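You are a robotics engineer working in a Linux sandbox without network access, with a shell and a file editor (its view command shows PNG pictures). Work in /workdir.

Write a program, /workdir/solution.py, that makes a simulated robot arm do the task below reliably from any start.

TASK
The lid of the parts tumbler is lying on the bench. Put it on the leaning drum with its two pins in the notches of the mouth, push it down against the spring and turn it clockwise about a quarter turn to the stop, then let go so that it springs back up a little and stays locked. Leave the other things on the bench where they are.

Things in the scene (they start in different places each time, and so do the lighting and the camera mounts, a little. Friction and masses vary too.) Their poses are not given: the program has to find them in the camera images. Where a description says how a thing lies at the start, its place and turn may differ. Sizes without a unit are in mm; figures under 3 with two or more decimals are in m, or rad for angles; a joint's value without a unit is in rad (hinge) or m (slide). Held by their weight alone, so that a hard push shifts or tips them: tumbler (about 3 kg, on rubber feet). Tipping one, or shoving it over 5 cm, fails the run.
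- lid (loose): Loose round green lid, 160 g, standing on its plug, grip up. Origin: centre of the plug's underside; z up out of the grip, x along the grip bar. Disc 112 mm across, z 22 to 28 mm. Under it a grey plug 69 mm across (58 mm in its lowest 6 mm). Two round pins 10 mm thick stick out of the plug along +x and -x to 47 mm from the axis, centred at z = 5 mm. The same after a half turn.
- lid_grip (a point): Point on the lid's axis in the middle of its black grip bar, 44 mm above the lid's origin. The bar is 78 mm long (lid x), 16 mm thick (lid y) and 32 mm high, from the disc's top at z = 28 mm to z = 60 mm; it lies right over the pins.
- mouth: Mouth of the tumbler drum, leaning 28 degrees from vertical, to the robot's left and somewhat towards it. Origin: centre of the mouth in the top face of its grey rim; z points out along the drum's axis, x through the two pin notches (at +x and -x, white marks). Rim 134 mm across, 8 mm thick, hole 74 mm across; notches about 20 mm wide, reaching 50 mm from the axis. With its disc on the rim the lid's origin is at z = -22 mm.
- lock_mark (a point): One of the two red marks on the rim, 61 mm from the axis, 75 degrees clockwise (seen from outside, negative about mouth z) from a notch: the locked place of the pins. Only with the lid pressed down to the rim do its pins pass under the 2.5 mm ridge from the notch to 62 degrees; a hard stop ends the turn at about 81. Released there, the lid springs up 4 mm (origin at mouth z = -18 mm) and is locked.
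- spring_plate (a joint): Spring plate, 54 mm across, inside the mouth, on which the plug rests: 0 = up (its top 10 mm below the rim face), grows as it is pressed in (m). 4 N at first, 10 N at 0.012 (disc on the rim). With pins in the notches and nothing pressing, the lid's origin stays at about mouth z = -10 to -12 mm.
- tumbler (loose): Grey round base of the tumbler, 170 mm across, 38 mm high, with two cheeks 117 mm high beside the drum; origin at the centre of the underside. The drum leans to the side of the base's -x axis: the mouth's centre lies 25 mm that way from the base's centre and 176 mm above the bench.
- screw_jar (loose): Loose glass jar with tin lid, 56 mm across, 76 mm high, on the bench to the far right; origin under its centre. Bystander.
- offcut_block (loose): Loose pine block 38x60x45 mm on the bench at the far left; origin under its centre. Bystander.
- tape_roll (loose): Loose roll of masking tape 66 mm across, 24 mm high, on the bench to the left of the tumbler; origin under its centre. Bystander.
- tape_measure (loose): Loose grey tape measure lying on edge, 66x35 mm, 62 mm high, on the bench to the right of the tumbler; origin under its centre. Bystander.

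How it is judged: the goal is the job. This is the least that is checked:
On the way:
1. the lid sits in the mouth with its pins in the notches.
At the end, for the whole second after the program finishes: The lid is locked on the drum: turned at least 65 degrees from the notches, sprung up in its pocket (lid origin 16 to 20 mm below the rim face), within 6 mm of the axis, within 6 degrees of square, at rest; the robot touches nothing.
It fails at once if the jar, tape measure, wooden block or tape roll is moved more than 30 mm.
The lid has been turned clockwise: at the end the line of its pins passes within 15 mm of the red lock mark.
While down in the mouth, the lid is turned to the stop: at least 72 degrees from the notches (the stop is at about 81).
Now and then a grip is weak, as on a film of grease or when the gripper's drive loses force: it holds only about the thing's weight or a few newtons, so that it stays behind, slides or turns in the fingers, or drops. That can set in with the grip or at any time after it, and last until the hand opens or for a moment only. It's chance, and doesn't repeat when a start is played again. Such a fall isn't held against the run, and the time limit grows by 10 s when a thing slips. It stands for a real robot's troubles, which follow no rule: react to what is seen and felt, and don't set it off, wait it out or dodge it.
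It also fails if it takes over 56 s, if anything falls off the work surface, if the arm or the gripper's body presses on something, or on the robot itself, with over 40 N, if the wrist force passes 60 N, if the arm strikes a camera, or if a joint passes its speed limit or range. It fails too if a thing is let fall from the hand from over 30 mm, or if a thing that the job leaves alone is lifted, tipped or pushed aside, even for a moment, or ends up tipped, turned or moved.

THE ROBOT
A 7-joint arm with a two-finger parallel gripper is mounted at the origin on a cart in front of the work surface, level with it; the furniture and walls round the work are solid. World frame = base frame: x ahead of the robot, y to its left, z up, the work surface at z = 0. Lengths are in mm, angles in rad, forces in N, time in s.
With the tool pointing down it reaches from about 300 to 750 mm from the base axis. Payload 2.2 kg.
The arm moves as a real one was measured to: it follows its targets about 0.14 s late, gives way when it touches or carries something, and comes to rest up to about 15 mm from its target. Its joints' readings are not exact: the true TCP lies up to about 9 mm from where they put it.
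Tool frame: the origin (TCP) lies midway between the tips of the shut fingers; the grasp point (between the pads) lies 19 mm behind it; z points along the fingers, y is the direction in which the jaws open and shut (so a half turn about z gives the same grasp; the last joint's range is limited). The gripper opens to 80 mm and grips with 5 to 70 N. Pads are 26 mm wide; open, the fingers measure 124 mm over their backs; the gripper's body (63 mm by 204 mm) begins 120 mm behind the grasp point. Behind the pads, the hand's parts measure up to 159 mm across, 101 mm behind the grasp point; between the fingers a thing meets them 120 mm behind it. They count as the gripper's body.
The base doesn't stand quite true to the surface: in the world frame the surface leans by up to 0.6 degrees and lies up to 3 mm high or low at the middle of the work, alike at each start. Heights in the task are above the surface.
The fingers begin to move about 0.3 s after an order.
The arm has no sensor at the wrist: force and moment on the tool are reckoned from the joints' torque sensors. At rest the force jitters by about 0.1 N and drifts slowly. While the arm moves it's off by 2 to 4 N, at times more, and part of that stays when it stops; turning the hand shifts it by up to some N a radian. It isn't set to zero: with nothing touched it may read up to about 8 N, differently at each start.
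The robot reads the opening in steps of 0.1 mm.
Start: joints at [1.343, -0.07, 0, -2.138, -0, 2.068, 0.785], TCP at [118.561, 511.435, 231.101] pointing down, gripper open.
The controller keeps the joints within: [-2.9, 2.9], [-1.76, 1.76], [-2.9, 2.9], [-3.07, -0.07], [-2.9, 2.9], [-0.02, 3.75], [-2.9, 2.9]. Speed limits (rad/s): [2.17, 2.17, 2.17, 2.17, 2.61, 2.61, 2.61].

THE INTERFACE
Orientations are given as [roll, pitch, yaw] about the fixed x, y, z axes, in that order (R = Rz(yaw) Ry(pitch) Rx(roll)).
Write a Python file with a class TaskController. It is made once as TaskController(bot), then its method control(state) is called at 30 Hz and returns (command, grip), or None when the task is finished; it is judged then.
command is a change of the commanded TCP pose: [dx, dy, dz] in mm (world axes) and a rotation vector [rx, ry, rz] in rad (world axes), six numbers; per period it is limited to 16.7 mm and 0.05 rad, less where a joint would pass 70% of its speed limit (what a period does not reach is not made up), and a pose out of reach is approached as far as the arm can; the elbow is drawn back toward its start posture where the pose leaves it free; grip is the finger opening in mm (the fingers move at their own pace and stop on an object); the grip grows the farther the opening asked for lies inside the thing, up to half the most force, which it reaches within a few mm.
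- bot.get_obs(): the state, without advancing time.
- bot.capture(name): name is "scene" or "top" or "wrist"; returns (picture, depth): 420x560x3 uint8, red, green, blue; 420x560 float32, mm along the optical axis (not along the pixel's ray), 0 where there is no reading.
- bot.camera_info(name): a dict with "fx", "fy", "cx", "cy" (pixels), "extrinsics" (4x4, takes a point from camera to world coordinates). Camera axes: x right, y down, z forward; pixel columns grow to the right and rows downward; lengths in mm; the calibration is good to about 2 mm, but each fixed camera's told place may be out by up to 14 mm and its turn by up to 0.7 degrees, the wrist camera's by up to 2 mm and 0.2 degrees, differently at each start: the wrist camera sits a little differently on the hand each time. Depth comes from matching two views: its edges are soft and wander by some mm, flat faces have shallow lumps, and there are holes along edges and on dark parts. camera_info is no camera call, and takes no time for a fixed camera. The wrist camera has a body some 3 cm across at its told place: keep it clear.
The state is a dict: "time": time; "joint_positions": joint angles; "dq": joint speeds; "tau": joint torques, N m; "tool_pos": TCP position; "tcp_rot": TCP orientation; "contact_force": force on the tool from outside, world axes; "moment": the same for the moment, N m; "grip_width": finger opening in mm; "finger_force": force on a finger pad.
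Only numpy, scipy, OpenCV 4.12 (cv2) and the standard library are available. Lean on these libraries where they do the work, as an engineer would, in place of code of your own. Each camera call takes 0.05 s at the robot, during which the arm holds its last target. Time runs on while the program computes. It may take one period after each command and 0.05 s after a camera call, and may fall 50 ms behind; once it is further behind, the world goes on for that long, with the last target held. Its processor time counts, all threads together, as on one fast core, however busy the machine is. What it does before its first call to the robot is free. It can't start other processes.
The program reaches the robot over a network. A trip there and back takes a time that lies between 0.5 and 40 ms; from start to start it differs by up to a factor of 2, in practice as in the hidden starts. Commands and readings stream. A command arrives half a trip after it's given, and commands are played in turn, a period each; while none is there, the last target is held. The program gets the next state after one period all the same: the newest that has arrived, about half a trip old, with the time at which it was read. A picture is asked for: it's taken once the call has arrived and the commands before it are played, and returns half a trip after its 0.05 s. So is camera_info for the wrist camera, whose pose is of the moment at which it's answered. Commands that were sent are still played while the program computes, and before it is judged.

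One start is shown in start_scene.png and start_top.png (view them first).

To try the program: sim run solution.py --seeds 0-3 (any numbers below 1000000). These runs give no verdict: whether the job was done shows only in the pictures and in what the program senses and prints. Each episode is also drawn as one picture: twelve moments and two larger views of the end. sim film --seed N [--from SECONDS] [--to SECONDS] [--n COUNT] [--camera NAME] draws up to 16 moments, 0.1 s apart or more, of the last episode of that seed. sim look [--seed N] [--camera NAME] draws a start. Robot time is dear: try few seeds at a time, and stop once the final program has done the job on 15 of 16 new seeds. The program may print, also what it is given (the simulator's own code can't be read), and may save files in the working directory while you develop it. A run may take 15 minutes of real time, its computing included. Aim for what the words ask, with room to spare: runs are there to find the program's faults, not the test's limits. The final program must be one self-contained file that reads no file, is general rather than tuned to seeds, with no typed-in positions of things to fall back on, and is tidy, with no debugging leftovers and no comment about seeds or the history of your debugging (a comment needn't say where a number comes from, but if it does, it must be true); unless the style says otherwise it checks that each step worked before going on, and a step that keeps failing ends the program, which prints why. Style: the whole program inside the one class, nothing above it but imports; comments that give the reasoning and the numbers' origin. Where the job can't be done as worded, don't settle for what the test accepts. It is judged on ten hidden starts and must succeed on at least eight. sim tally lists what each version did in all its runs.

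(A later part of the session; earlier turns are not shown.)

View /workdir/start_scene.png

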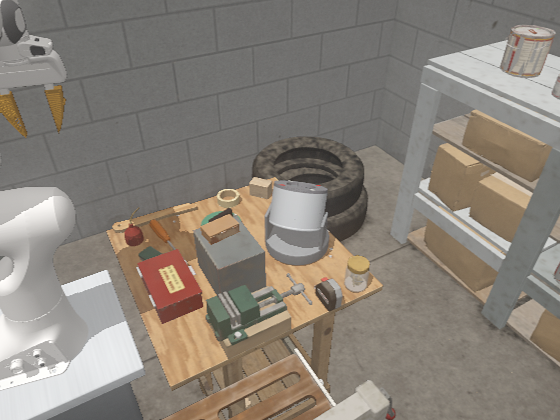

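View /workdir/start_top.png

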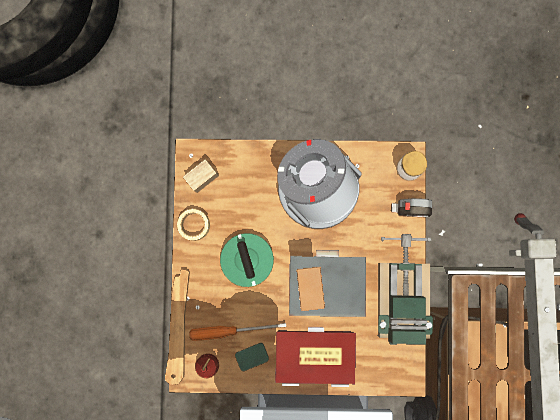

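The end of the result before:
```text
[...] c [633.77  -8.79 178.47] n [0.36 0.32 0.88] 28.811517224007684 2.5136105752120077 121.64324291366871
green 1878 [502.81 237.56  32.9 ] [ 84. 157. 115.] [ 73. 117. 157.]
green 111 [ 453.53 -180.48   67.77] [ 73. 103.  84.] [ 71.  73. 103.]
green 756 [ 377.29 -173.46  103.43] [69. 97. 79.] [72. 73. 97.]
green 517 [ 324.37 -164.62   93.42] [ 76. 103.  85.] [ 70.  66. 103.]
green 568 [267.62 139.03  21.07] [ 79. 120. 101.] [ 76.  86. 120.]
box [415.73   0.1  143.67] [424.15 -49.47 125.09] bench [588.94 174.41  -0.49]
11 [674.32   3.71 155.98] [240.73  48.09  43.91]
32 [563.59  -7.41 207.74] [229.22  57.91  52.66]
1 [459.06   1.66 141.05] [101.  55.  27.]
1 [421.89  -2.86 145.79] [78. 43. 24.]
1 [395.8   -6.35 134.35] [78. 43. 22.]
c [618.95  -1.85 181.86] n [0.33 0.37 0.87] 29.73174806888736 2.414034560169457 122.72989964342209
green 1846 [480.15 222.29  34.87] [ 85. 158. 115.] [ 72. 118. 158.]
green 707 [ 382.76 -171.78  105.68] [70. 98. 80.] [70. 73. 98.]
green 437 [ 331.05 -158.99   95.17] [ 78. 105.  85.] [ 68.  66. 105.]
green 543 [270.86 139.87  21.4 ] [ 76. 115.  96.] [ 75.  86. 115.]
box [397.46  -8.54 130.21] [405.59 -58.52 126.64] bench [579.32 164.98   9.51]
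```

```bash
cd /workdir; cat > ex.py <<'E'
import numpy as np, pickle, time, cv2
from scipy.spatial.transform import Rotation as Rot
class TaskController:
    def __init__(s,bot):
        s.bot=bot; s.log=[]; s.caps=[]; s.g=s.run(); s.grip=80
    def control(s,st):
        s.st=st; s.p=np.array(st['tool_pos']); s.R=Rot.from_euler('xyz',st['tcp_rot'])
        if not s.log: s.cp=s.p.copy(); s.cR=s.R
        s.log.append((st,s.cp.copy(),s.cR.as_rotvec()))
        try: p,R=next(s.g)
        except StopIteration:
            pickle.dump((s.log,s.caps),open('data/e_%d.pkl'%(time.time()*1000),'wb')); return None
        c=np.r_[p-s.cp,(R*s.cR.inv()).as_rotvec()]; s.cp=p; s.cR=R
        return c,s.grip
    def cap(s,n):
        im,d=s.bot.capture(n); i=s.bot.camera_info(n); s.caps.append((n,im,d,i,s.st))
        v,u=np.mgrid[:420,:560]
        return im,d,np.stack([(u-i['cx'])/i['fx']*d,(v-i['cy'])/i['fy']*d,d],-1)@i['extrinsics'][:3,:3].T+i['extrinsics'][:3,3]
    def move(s,p,R,T,hold=.8):
        p0,R0=s.cp,s.cR; w=(R*R0.inv()).as_rotvec(); n=int(T*30)
        for k in range(1,n+1):
            a=(1-np.cos(np.pi*k/n))/2
            yield p0+a*(p-p0),Rot.from_rotvec(a*w)*R0
        for k in range(int(hold*30)): yield p,R
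        print('%.1f'%s.st['time'],'err',(s.p-p).round(1),np.degrees((s.R*R.inv()).as_rotvec()).round(2),'F',s.st['contact_force'].round(1),s.st['moment'].round(2),'q',s.st['joint_positions'].round(2))
    def fr(s,x,z):
        x=x-z*(x@z); x/=np.linalg.norm(x); return Rot.from_matrix(np.c_[x,np.cross(z,x),z])
    def run(s):
        im,dep,P=s.cap('top')
        r,g,b=im.astype(float).transpose(2,0,1)
        m=(r>2.5*g)&(r>2.5*b)&(r>120)&(P[...,2]>120)&(dep>0)
        n,l,st,c=cv2.connectedComponentsWithStats(m.astype(np.uint8))
        ps=[P[l==k].mean(0) for k in np.argsort(-st[1:,4])[:2]+1]
        c=(ps[0]+ps[1])/2
        Q=P[dep>0];dd=np.linalg.norm(Q-c,axis=1);Q=Q[(dd>50)&(dd<62)]
        for it in range(5):
            mu=Q.mean(0);nn=np.linalg.svd(Q-mu,full_matrices=False)[2][2];e=(Q-mu)@nn;Q=Q[abs(e)<2.5*e.std()]
        nn*=np.sign(nn[2])
        x=Rot.from_rotvec(nn*np.radians(75)).apply(ps[0]-ps[1]); x*=np.sign(x[1])
        m=(g>1.3*r)&(g>1.1*b)&(dep>0)
        n,l,st,_=cv2.connectedComponentsWithStats(m.astype(np.uint8))
        L=P[l==np.argmax(st[1:,4])+1].mean(0)
        D=s.fr(np.array([0,1.,0]),np.array([0,0,-1.]))
        yield from s.move(np.r_[L[:2],240],D,1.6); s.cap('wrist')
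        R=s.fr(x,-nn)
        yield from s.move(c+nn*100,R,1.8); s.cap('wrist')
        yield from s.move(c+nn*45,R,.8); s.cap('wrist')
        for d in ([3,0,0],[3,0,0],[3,0,0],[0,3,0],[0,3,0],[0,3,0]):
            yield from s.move(s.cp+d,R,.2,.4)
        s.cap('wrist')
        yield from s.move(c+nn*45,Rot.from_rotvec(-nn*1.4)*R,2); s.cap('wrist')
        yield from s.move(c+nn*100,s.cR,.8,0)
        yield from s.move(np.r_[L[:2],250],D,1.8,0)
        yield from s.move(np.r_[L[:2],110],D,1.); s.cap('wrist')
E
sim run ex.py --seeds 1-2
cat > v3.py <<'E'
import pickle,glob,cv2,numpy as np
rows=[]
for f in sorted(glob.glob('data/e_*.pkl'))[-2:]:
    log,caps=pickle.load(open(f,'rb'))
    cs=[caps[k] for k in (1,3,5,6)]
    rows.append(np.hstack([c[1][...,::-1] for c in cs]))
    hs=[]
    for c in cs:
        h=cv2.applyColorMap(np.clip((c[2]-150)*255/200,0,255).astype(np.uint8),cv2.COLORMAP_JET);h[c[2]==0]=0;hs.append(h)
    rows.append(np.hstack(hs))
cv2.imwrite('a.png',np.vstack(rows))
E
python3 v3.py
```

View /workdir/a.png

```text
seed 1: ran (19.31 s, 0.05 s of it while the program computed)
  peaks (forces smoothed over 0.04 s; joint_speed as a share of its limit): {'wrist_N': 1.55, 'joint_speed': 0.41}
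  printed:
    2.5 err [-4.1 -2.2 -1.4] [-0.32 -0.31 -0.32] F [-0.2  1.2 -1.7] [-0.13  0.04  0.03] q [ 0.81 -0.34 -0.34 -2.38 -0.13  2.06 -0.23]
    5.2 err [-4.4  2.8 -5.3] [ 0.73 -0.34 -0.6 ] F [2.3 4.8 0.5] [ 1.21 -0.23 -0.26] q [ 0.66  0.44 -0.21 -1.44 -0.33  1.62 -0.86]
    6.9 err [-0.7  3.3 -3.2] [ 0.18  0.55 -0.39] F [ 1.8  6.1 -0.7] [ 1.24 -0.26 -0.27] q [ 0.62  0.44 -0.21 -1.55 -0.35  1.73 -0.86]
    7.5 err [-3.2  2.4 -3.4] [ 0.21  0.54 -0.43] F [ 1.1  5.  -0.1] [ 1.2 -0.2 -0.2] q [ 0.62  0.44 -0.21 -1.55 -0.35  1.73 -0.86]
    8.2 err [-5.6  1.7 -3.6] [ 0.27  0.51 -0.48] F [3.  4.4 0.8] [ 1.22 -0.29 -0.29] q [ 0.62  0.44 -0.2  -1.55 -0.35  1.73 -0.86]
    8.8 err [-7.9  1.  -3.3] [ 0.35  0.45 -0.54] F [1.8 5.  0.3] [ 1.23 -0.22 -0.24] q [ 0.61  0.44 -0.2  -1.55 -0.35  1.73 -0.86]
    9.3 err [-7.8  1.1 -2.8] [ 0.49  0.38 -0.3 ] F [2.7 3.9 0.1] [ 1.14 -0.28 -0.27] q [ 0.61  0.44 -0.2  -1.55 -0.35  1.73 -0.86]
    9.9 err [-6.7  0.9 -3.2] [ 0.56  0.31 -0.1 ] F [1.1 4.4 0.1] [ 1.17 -0.19 -0.19] q [ 0.61  0.45 -0.2  -1.54 -0.35  1.73 -0.86]
    10.6 err [-5.5  0.6 -3.5] [0.63 0.23 0.09] F [ 3.1  4.6 -0.1] [ 1.16 -0.3  -0.31] q [ 0.61  0.45 -0.19 -1.53 -0.35  1.73 -0.86]
    13.4 err [ 3.7 -0.7 -0.8] [-0.73  0.44  0.83] F [-2.2  0.6  3.3] [ 1.09 -0.14  0.09] q [ 0.68  0.45 -0.29 -1.55 -0.34  1.74  0.51]
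    14.3 err [  1.   -3.3 -10.6] [-0.29 -0.02  0.77] F [-3.6  0.4  1.3] [0.99 0.1  0.09] q [ 0.68  0.45 -0.25 -1.45 -0.34  1.64  0.51]
    16.1 err [ 9.6  0.3 -2.4] [-2.13  0.34 -1.59] F [ 2.2 -1.1 -1.1] [-0.05 -0.02 -0.23] q [ 0.63 -0.26 -0.17 -2.29 -0.08  2.01 -0.25]
    17.9 err [-0.8 -1.6 -2.1] [-0.97  0.16 -0.28] F [ 1.5 -0.3 -0.1] [ 0.   -0.06 -0.12] q [ 0.56 -0.1  -0.11 -2.53 -0.04  2.41 -0.31]
seed 2: ran (19.27 s)
  peaks (forces smoothed over 0.04 s; joint_speed as a share of its limit): {'wrist_N': 1.65, 'joint_speed': 0.66}
  printed:
    2.5 err [-2.4 -2.6 -2.8] [-0.46 -0.79 -0.39] F [-0.4 -0.4 -1.7] [ 0.02  0.13 -0.03] q [ 0.79 -0.09 -0.35 -2.14 -0.05  2.06 -0.31]
    5.1 err [-12.3   8.1  -3.7] [ 0.46 -1.47 -0.21] F [ 1.6  0.1 -2.6] [ 0.71 -0.43  0.01] q [ 0.33  0.98 -0.34 -0.52 -0.07  1.08 -0.65]
    6.8 err [-7.8 11.  -7.2] [ 1.28 -0.71  0.85] F [ 1.2 -0.5 -2.7] [ 0.7  -0.42 -0.04] q [ 0.35  0.74 -0.27 -1.06 -0.14  1.38 -0.62]
    7.5 err [-10.9  10.4  -8.8] [ 1.36 -0.59  0.88] F [-0.9  1.  -2.4] [ 0.67 -0.49  0.09] q [ 0.34  0.74 -0.25 -1.06 -0.15  1.38 -0.62]
    8.1 err [-13.2  10.4  -9.4] [ 1.48 -0.61  0.94] F [-0.2  0.1 -2.2] [ 0.68 -0.5   0.02] q [ 0.33  0.74 -0.23 -1.06 -0.16  1.38 -0.61]
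    8.7 err [-13.4  10.8  -7.2] [ 1.73 -1.01  1.06] F [ 0.4 -1.1 -3.3] [ 0.68 -0.38 -0.09] q [ 0.32  0.74 -0.21 -1.05 -0.17  1.38 -0.61]
    9.3 err [-13.3  11.3  -7.1] [ 1.77 -1.11  1.11] F [ 0.2 -1.1 -3.1] [ 0.68 -0.4  -0.11] q [ 0.31  0.74 -0.2  -1.05 -0.17  1.38 -0.61]
    9.9 err [-13.8  11.2  -6.5] [ 1.81 -1.11  1.1 ] F [-0.2 -0.4 -2.2] [ 0.68 -0.48 -0.03] q [ 0.31  0.74 -0.2  -1.04 -0.18  1.38 -0.6 ]
    10.5 err [-14.2  11.1  -5.9] [ 1.87 -1.12  1.09] F [ 0.4 -1.1 -3.6] [ 0.68 -0.34 -0.1 ] q [ 0.31  0.74 -0.19 -1.04 -0.18  1.37 -0.6 ]
    13.4 err [-8.8  9.9 -4.9] [-1.   -0.69  1.84] F [-2.4 -2.7 -0.4] [ 1.05 -0.75 -0.19] q [ 0.38  0.74 -0.29 -1.07 -0.17  1.38  0.78]
    14.3 err [-24.4  10.   -1.6] [-0.9  -0.71  0.6 ] F [-3.4 -0.6 -1.2] [ 1.01 -0.76 -0.23] q [ 0.35  0.84 -0.25 -0.75 -0.17  1.17  0.78]
    16.1 err [ 0.1  2.2 -5.6] [-0.88 -0.75 -2.94] F [ 0.3 -0.  -2.2] [0.08 0.27 0.01] q [ 0.45 -0.07 -0.   -2.1  -0.02  2.04 -0.28]
    17.9 err [-10.2   2.9  -5.7] [ 0.04 -1.08 -0.65] F [-0.  -0.2 -2.7] [ 0.    0.22 -0.01] q [ 0.45  0.08 -0.   -2.32 -0.01  2.41 -0.32]
seed 1 drawn, picture: /workdir/pics/film_6_1.png
seed 2 drawn, picture: /workdir/pics/film_6_2.png
2 run
```

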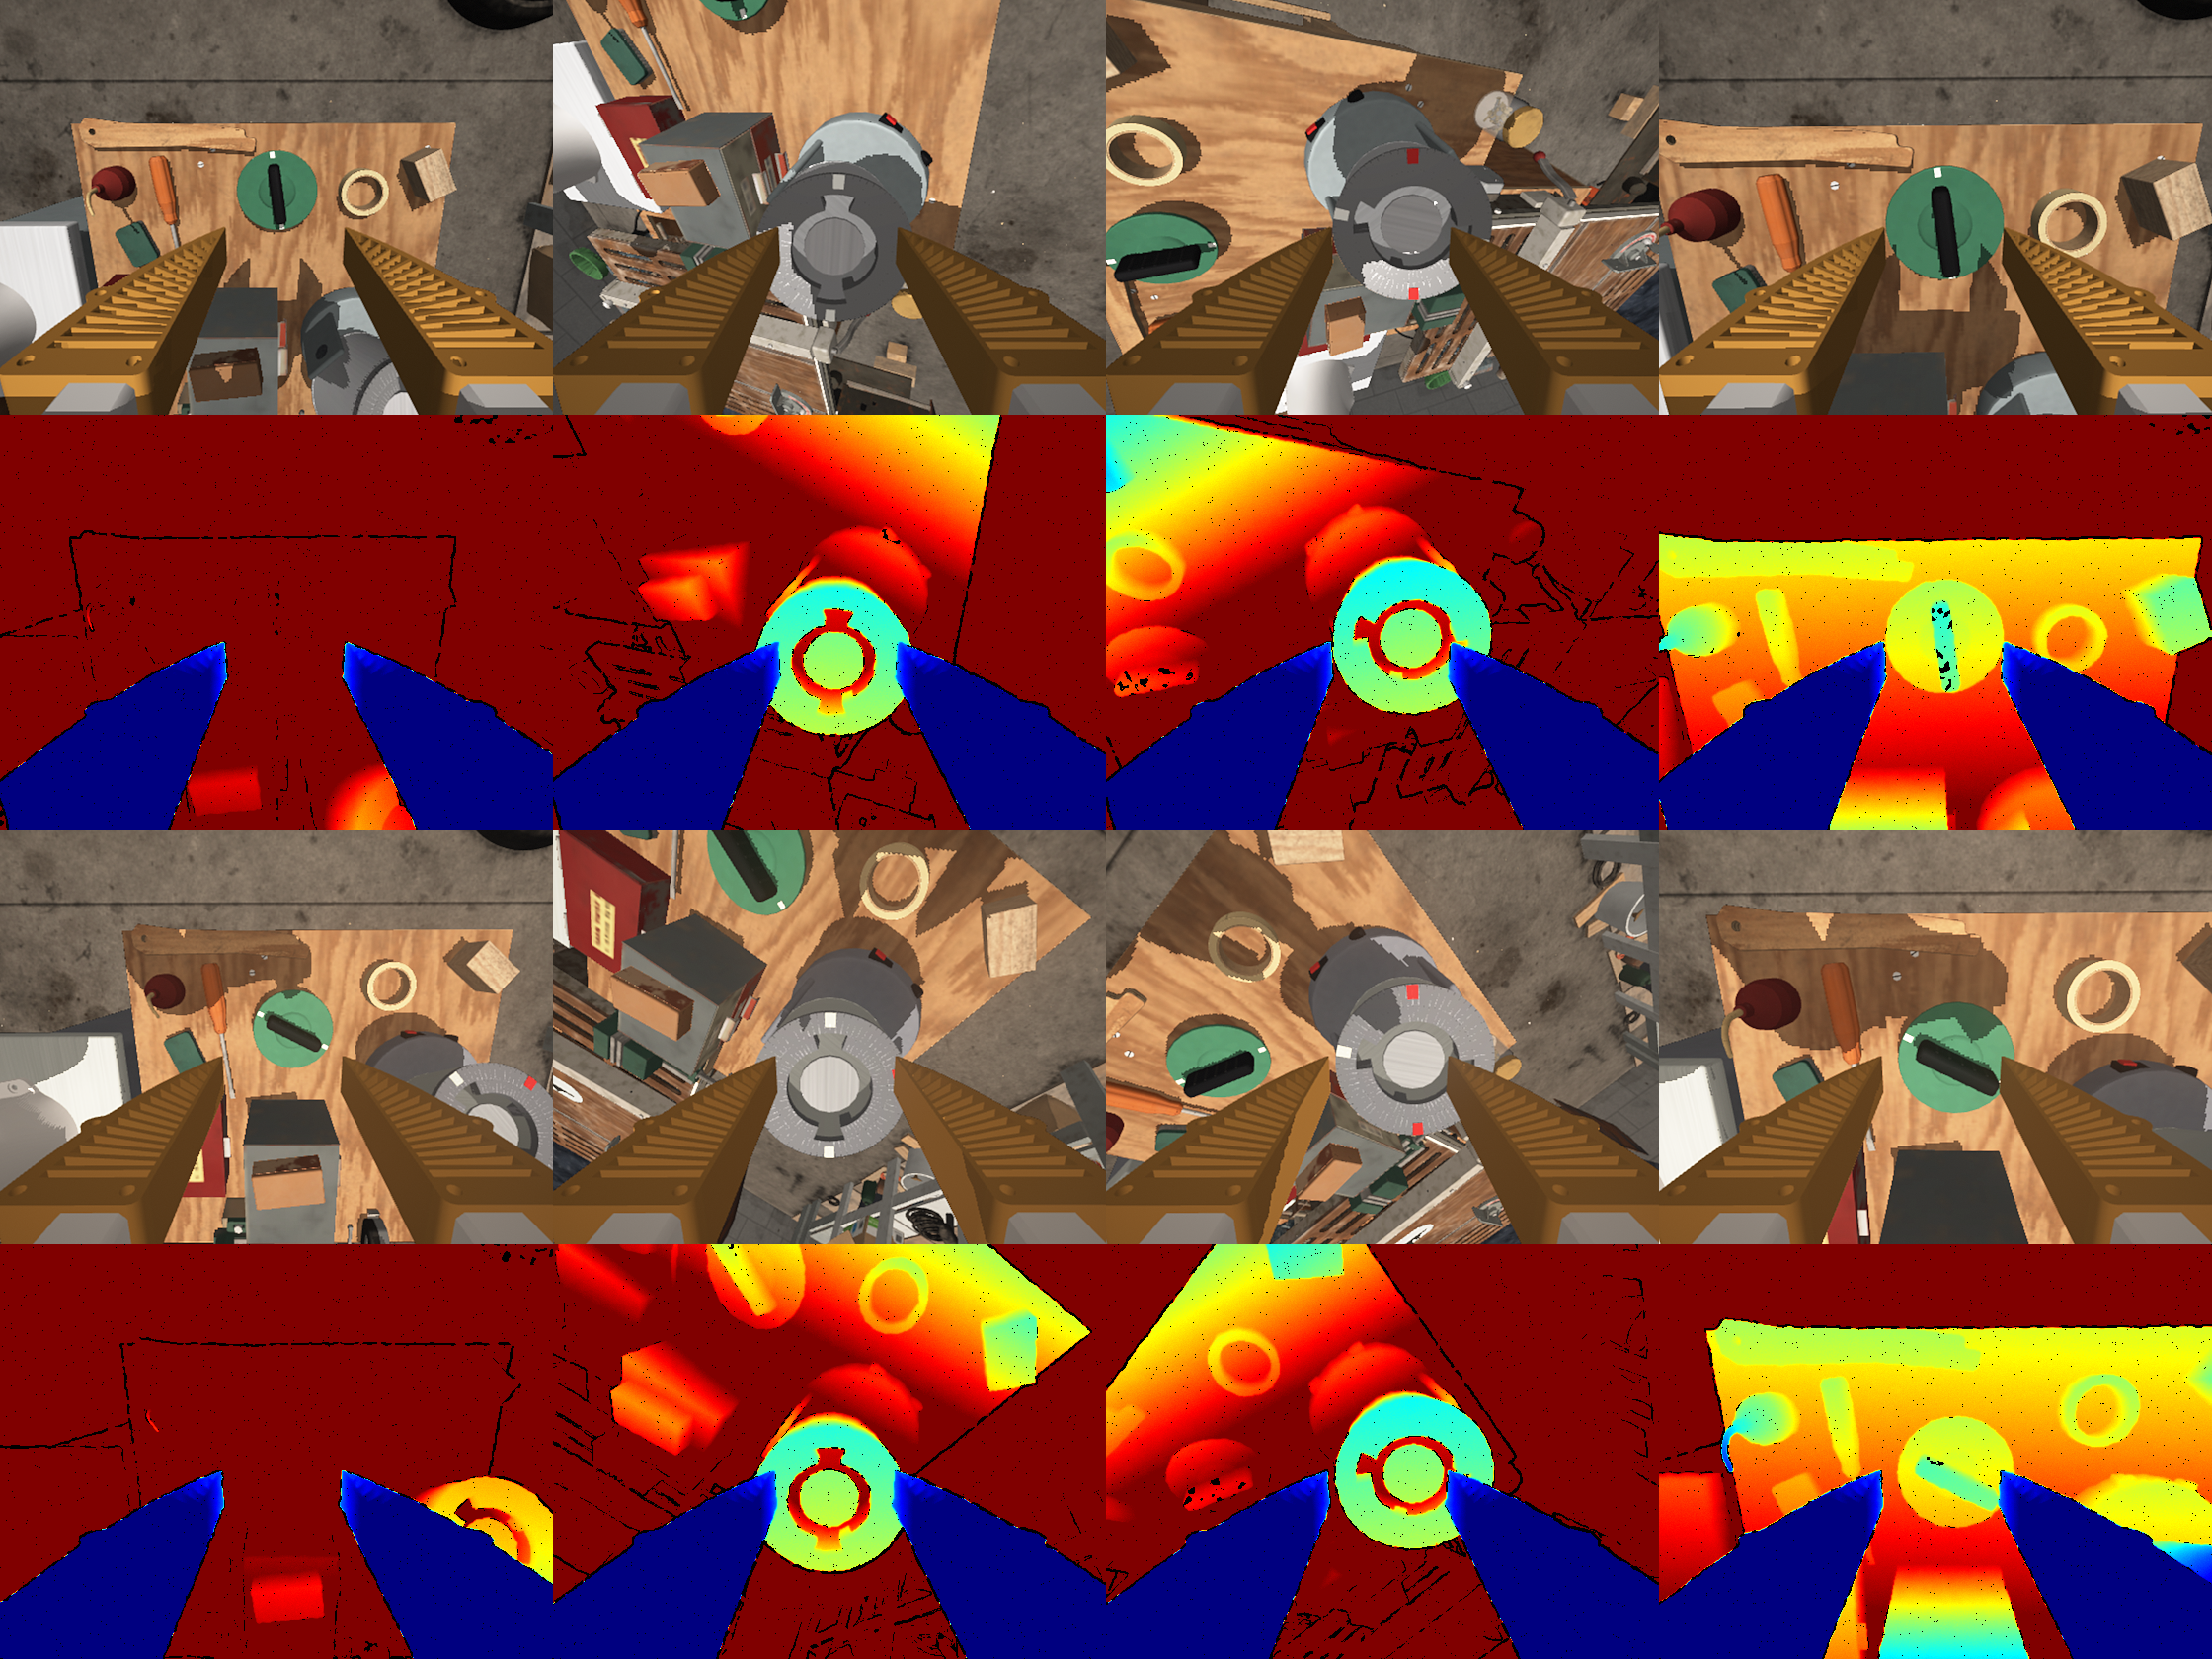

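```bash
cd /workdir; cat > pl.py <<'E'
import cv2,numpy as np
COL=[(0,0,220),(0,160,0),(220,0,0),(0,160,200),(180,0,180),(160,160,0),(0,0,0)]
def plot(t,panels,fn,W=1700,H=210):
    out=[]
    for name,Y in panels:
        Y=np.array(Y,float).reshape(len(t),-1); im=np.full((H,W,3),255,np.uint8)
        lo,hi=np.nanmin(Y),np.nanmax(Y)+1e-6
        X=lambda x:(60+(x-t[0])/(t[-1]-t[0])*(W-70)); YY=lambda y:H-15-(y-lo)/(hi-lo)*(H-25)
        st=10**np.floor(np.log10((hi-lo)/2.5)); st*= 5 if (hi-lo)/st>20 else 2 if (hi-lo)/st>10 else 1
        for y in np.arange(np.ceil(lo/st)*st,hi,st):
            cv2.line(im,(60,int(YY(y))),(W,int(YY(y))),(150,)*3 if abs(y)<1e-9 else (225,)*3);cv2.putText(im,'%g'%round(y,4),(2,int(YY(y))+4),0,.4,(0,0,0))
        for x in np.arange(np.ceil(t[0]),t[-1]):
            cv2.line(im,(int(X(x)),0),(int(X(x)),H),(225,)*3);cv2.putText(im,'%d'%x,(int(X(x)),H-2),0,.4,(0,0,0))
        for k in range(Y.shape[1]): cv2.polylines(im,[np.c_[X(np.array(t)),YY(Y[:,k])].astype(np.int32)],False,COL[k],1,cv2.LINE_AA)
        cv2.putText(im,name,(70,14),0,.5,(0,0,0)); out.append(im)
    cv2.imwrite(fn,np.vstack(out))
E
cat > v4.py <<'E'
import pickle,glob,numpy as np
from pl import plot
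from scipy.spatial.transform import Rotation as Rot
log,caps=pickle.load(open(sorted(glob.glob('data/e_*.pkl'))[-2],'rb'))
t=np.array([l[0]['time'] for l in log]);G=lambda k:np.array([l[0][k] for l in log])
cp=np.array([l[1] for l in log]);cR=Rot.from_rotvec([l[2] for l in log]);R=Rot.from_euler('xyz',G('tcp_rot'))
plot(t,[('err',G('tool_pos')-cp),('rerr',np.degrees((R*cR.inv()).as_rotvec())),('vcmd',np.gradient(cp,axis=0)*30),('F',G('contact_force')),('M',G('moment')),('dq',np.clip(G('dq'),-.05,.05))],'a.png')
for c in caps[1:]:
    T=np.eye(4);T[:3,:3]=Rot.from_euler('xyz',c[4]['tcp_rot']).as_matrix();T[:3,3]=c[4]['tool_pos']
    print((np.linalg.inv(T)@c[3]['extrinsics']).round(3)[:3].ravel())
print(np.diff(t)[:100].round(3))
E
python3 v4.py
```

View /workdir/a.png

```text
[   0.      -0.969   -0.245   70.881    1.       0.      -0.      -6.179
    0.      -0.245    0.969 -184.501]
[   0.      -0.969   -0.245   70.925    1.       0.      -0.      -6.158
    0.      -0.245    0.969 -184.365]
[   0.      -0.969   -0.246   71.191    1.       0.      -0.      -6.189
    0.      -0.246    0.969 -184.276]
[   0.      -0.969   -0.245   70.948    1.       0.      -0.      -6.168
    0.      -0.245    0.969 -184.345]
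[ 0.0000e+00 -9.6900e-01 -2.4500e-01  7.1069e+01  1.0000e+00  1.0000e-03
 -2.0000e-03 -6.5360e+00  2.0000e-03 -2.4500e-01  9.6900e-01 -1.8418e+02]
[   0.      -0.969   -0.245   70.951    1.       0.      -0.      -6.172
    0.      -0.245    0.969 -184.358]
[0.092 0.033 0.033 0.033 0.033 0.033 0.033 0.033 0.033 0.033 0.033 0.033
 0.033 0.033 0.033 0.033 0.033 0.033 0.033 0.033 0.033 0.033 0.033 0.033
 0.033 0.033 0.033 0.033 0.033 0.033 0.033 0.033 0.033 0.033 0.033 0.033
 0.033 0.033 0.033 0.033 0.033 0.033 0.033 0.033 0.033 0.033 0.033 0.033
 0.033 0.033 0.033 0.033 0.033 0.033 0.033 0.033 0.033 0.033 0.033 0.033
 0.033 0.033 0.033 0.033 0.033 0.033 0.033 0.033 0.033 0.033 0.033 0.033
 0.117 0.033 0.033 0.033 0.033 0.033 0.033 0.033 0.033 0.033 0.033 0.033
 0.033 0.033 0.033 0.033 0.033 0.033 0.033 0.033 0.033 0.033 0.033 0.033
 0.033 0.033 0.033 0.033]
```

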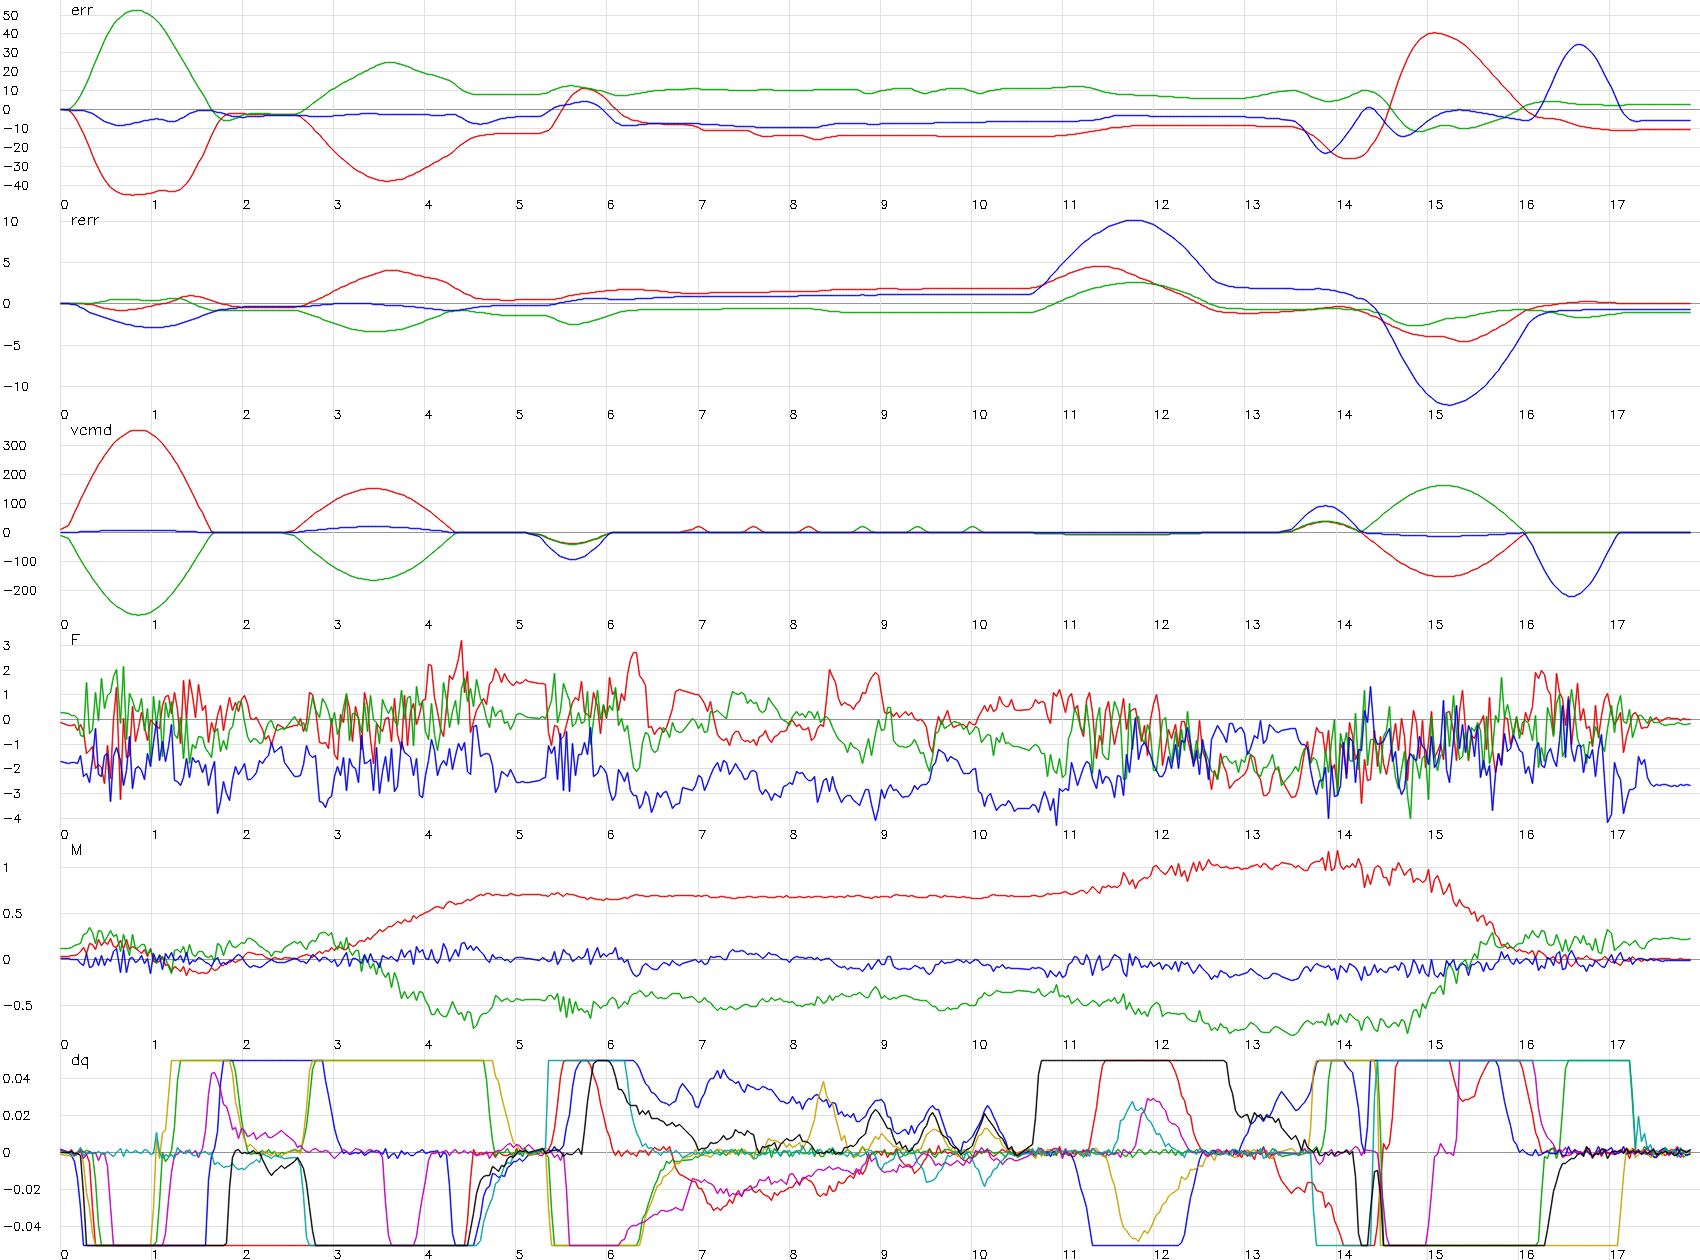

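```bash
cd /workdir; cat > v5.py <<'E'
import pickle,glob,numpy as np,cv2
np.set_printoptions(precision=2,suppress=True,linewidth=150)
tiles=[]
for f in sorted(glob.glob('data/e_*.pkl')):
  log,caps=pickle.load(open(f,'rb'));c=None
  for nm,im,dep,i,st in caps[:6]:
    v,u=np.mgrid[:420,:560];E=i['extrinsics']
    D=np.stack([(u-i['cx'])/i['fx'],(v-i['cy'])/i['fy'],np.ones_like(dep)],-1)@E[:3,:3].T;P=D*dep[...,None]+E[:3,3]
    r,g,b=im.astype(float).transpose(2,0,1)
    if c is None:
        m=(r>2.5*g)&(r>2.5*b)&(r>120)&(P[...,2]>120)&(dep>0)
        n,l,s,_=cv2.connectedComponentsWithStats(m.astype(np.uint8))
        c=np.mean([P[l==k].mean(0) for k in np.argsort(-s[1:,4])[:2]+1],0);print('top',c);continue
    Q=P[dep>0];dd=np.linalg.norm(Q-c,axis=1);Q=Q[(dd>42)&(dd<62)]
    if len(Q)<300: continue
    Q0=Q
    for it in range(12):
        mu=Q.mean(0);nn=np.linalg.svd(Q-mu,full_matrices=False)[2][2];e=(Q0-mu)@nn;Q=Q0[abs(e)<3*np.median(abs(e))]
    nn*=np.sign(nn[2]);print('n',nn*100,np.degrees(np.arccos(nn[2])),np.median(abs(e)),'off',(mu-c)@nn)
    X=E[:3,3]+D*(((mu-E[:3,3])@nn)/(D@nn))[...,None]
    m=(r>2*g)&(r>2*b)&(np.linalg.norm(X-c,axis=2)<80)&(abs((P-mu)@nn)<6)
    n,l,s,_=cv2.connectedComponentsWithStats(m.astype(np.uint8))
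    ps=[X[l==k].mean(0) for k in range(1,n) if s[k,4]>15];print('   ',ps,s[1:,4],im[m].mean(0))
    if len(ps)==2: c=(ps[0]+ps[1])/2;print('   c',c,np.linalg.norm(ps[0]-ps[1]))
    ex=np.cross([0,1,0],nn);ex/=np.linalg.norm(ex);ey=np.cross(nn,ex);a,bb=np.mgrid[-80:80:.4,-80:80:.4]
    W=(c-nn*((c-mu)@nn)+a[...,None]*ex+bb[...,None]*ey-E[:3,3])@E[:3,:3]
    mx=(W[...,0]/W[...,2]*i['fx']+i['cx']).astype('f4');my=(W[...,1]/W[...,2]*i['fy']+i['cy']).astype('f4')
    h=cv2.applyColorMap(np.clip(((P-mu)@nn+3)*255/6,0,255).astype(np.uint8),cv2.COLORMAP_JET)
    tiles.append(np.vstack([cv2.remap(im[...,::-1].copy(),mx,my,1),cv2.remap(h,mx,my,0)]))
cv2.imwrite('a.png',np.vstack([np.hstack(tiles[:4]),np.hstack(tiles[-4:])]))
cv2.imwrite('b.png',cv2.resize(caps[6][1][140:320,200:380,::-1],None,fx=5,fy=5,interpolation=0))
E
python3 v5.py
```

View /workdir/a.png

View /workdir/b.png

```text
top [619.92  -2.03 177.69]
n [31.15 34.74 88.45] 27.81227299495196 0.5207743008550466 off -3.545382060221623
    [] [] [nan nan nan]
n [31.72 35.09 88.11] 28.228096313930124 0.582696213118602 off -4.352767926497319
    [array([666.8 ,  -9.95, 159.02]), array([557.07, -20.87, 202.87])] [86 48] [172.36  41.83  39.07]
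   c [611.94 -15.41 180.95] 118.67470660938378
n [31.71 35.2  88.07] 28.278077568309776 0.48161575362550724 off 0.010665235654899963
    [] [] [nan nan nan]
n [31.72 35.21 88.06] 28.286059347666235 0.4786035906763664 off 0.07645975609476985
    [] [5] [116.   36.8  36. ]
n [31.85 35.1  88.06] 28.290571108437163 0.49652750855019 off -0.06505039241526554
    [array([664.94,  -5.79, 157.87]), array([552.62, -16.89, 202.91])] [176  97] [172.82  43.17  40.14]
   c [608.78 -11.34 180.39] 121.51538166506151
top [597.12 127.32 170.71]
n [-13.37  40.87  90.28] 25.468318958598772 1.899987017025881 off -11.039306187248437
    [array([647.42, 143.87, 158.44])] [102] [237.56  65.66  60.47]
n [ 7.51 38.17 92.12] 22.8952554846914 3.284994930304836 off -2.1949020247958413
    [array([650.14, 140.67, 158.47])] [81  2] [243.07  72.08  65.57]
n [ 6.61 37.95 92.28] 22.65666231503633 3.9059005246765177 off -2.486166175264517
    [] [2] [228.   97.5  93. ]
n [ 5.53 36.41 92.97] 21.61018407558257 3.2243580010550392 off -2.8473037016139098
    [array([649.01, 140.87, 159.25])] [93] [243.34  69.72  63.34]
n [ 2.89 47.5  87.95] 28.414770127232437 0.6712128775674826 off -2.125810466906927
    [array([647.04, 145.42, 156.88]), array([568.09,  65.99, 202.37])] [167  97] [246.57  73.27  67.46]
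   c [607.57 105.71 179.62] 120.87825294701497
/workdir/v5.py:23: RuntimeWarning: Mean of empty slice.
  ps=[X[l==k].mean(0) for k in range(1,n) if s[k,4]>15];print('   ',ps,s[1:,4],im[m].mean(0))
numpy/_core/_methods.py:136: RuntimeWarning: invalid value encountered in divide
  ret = um.true_divide(
```

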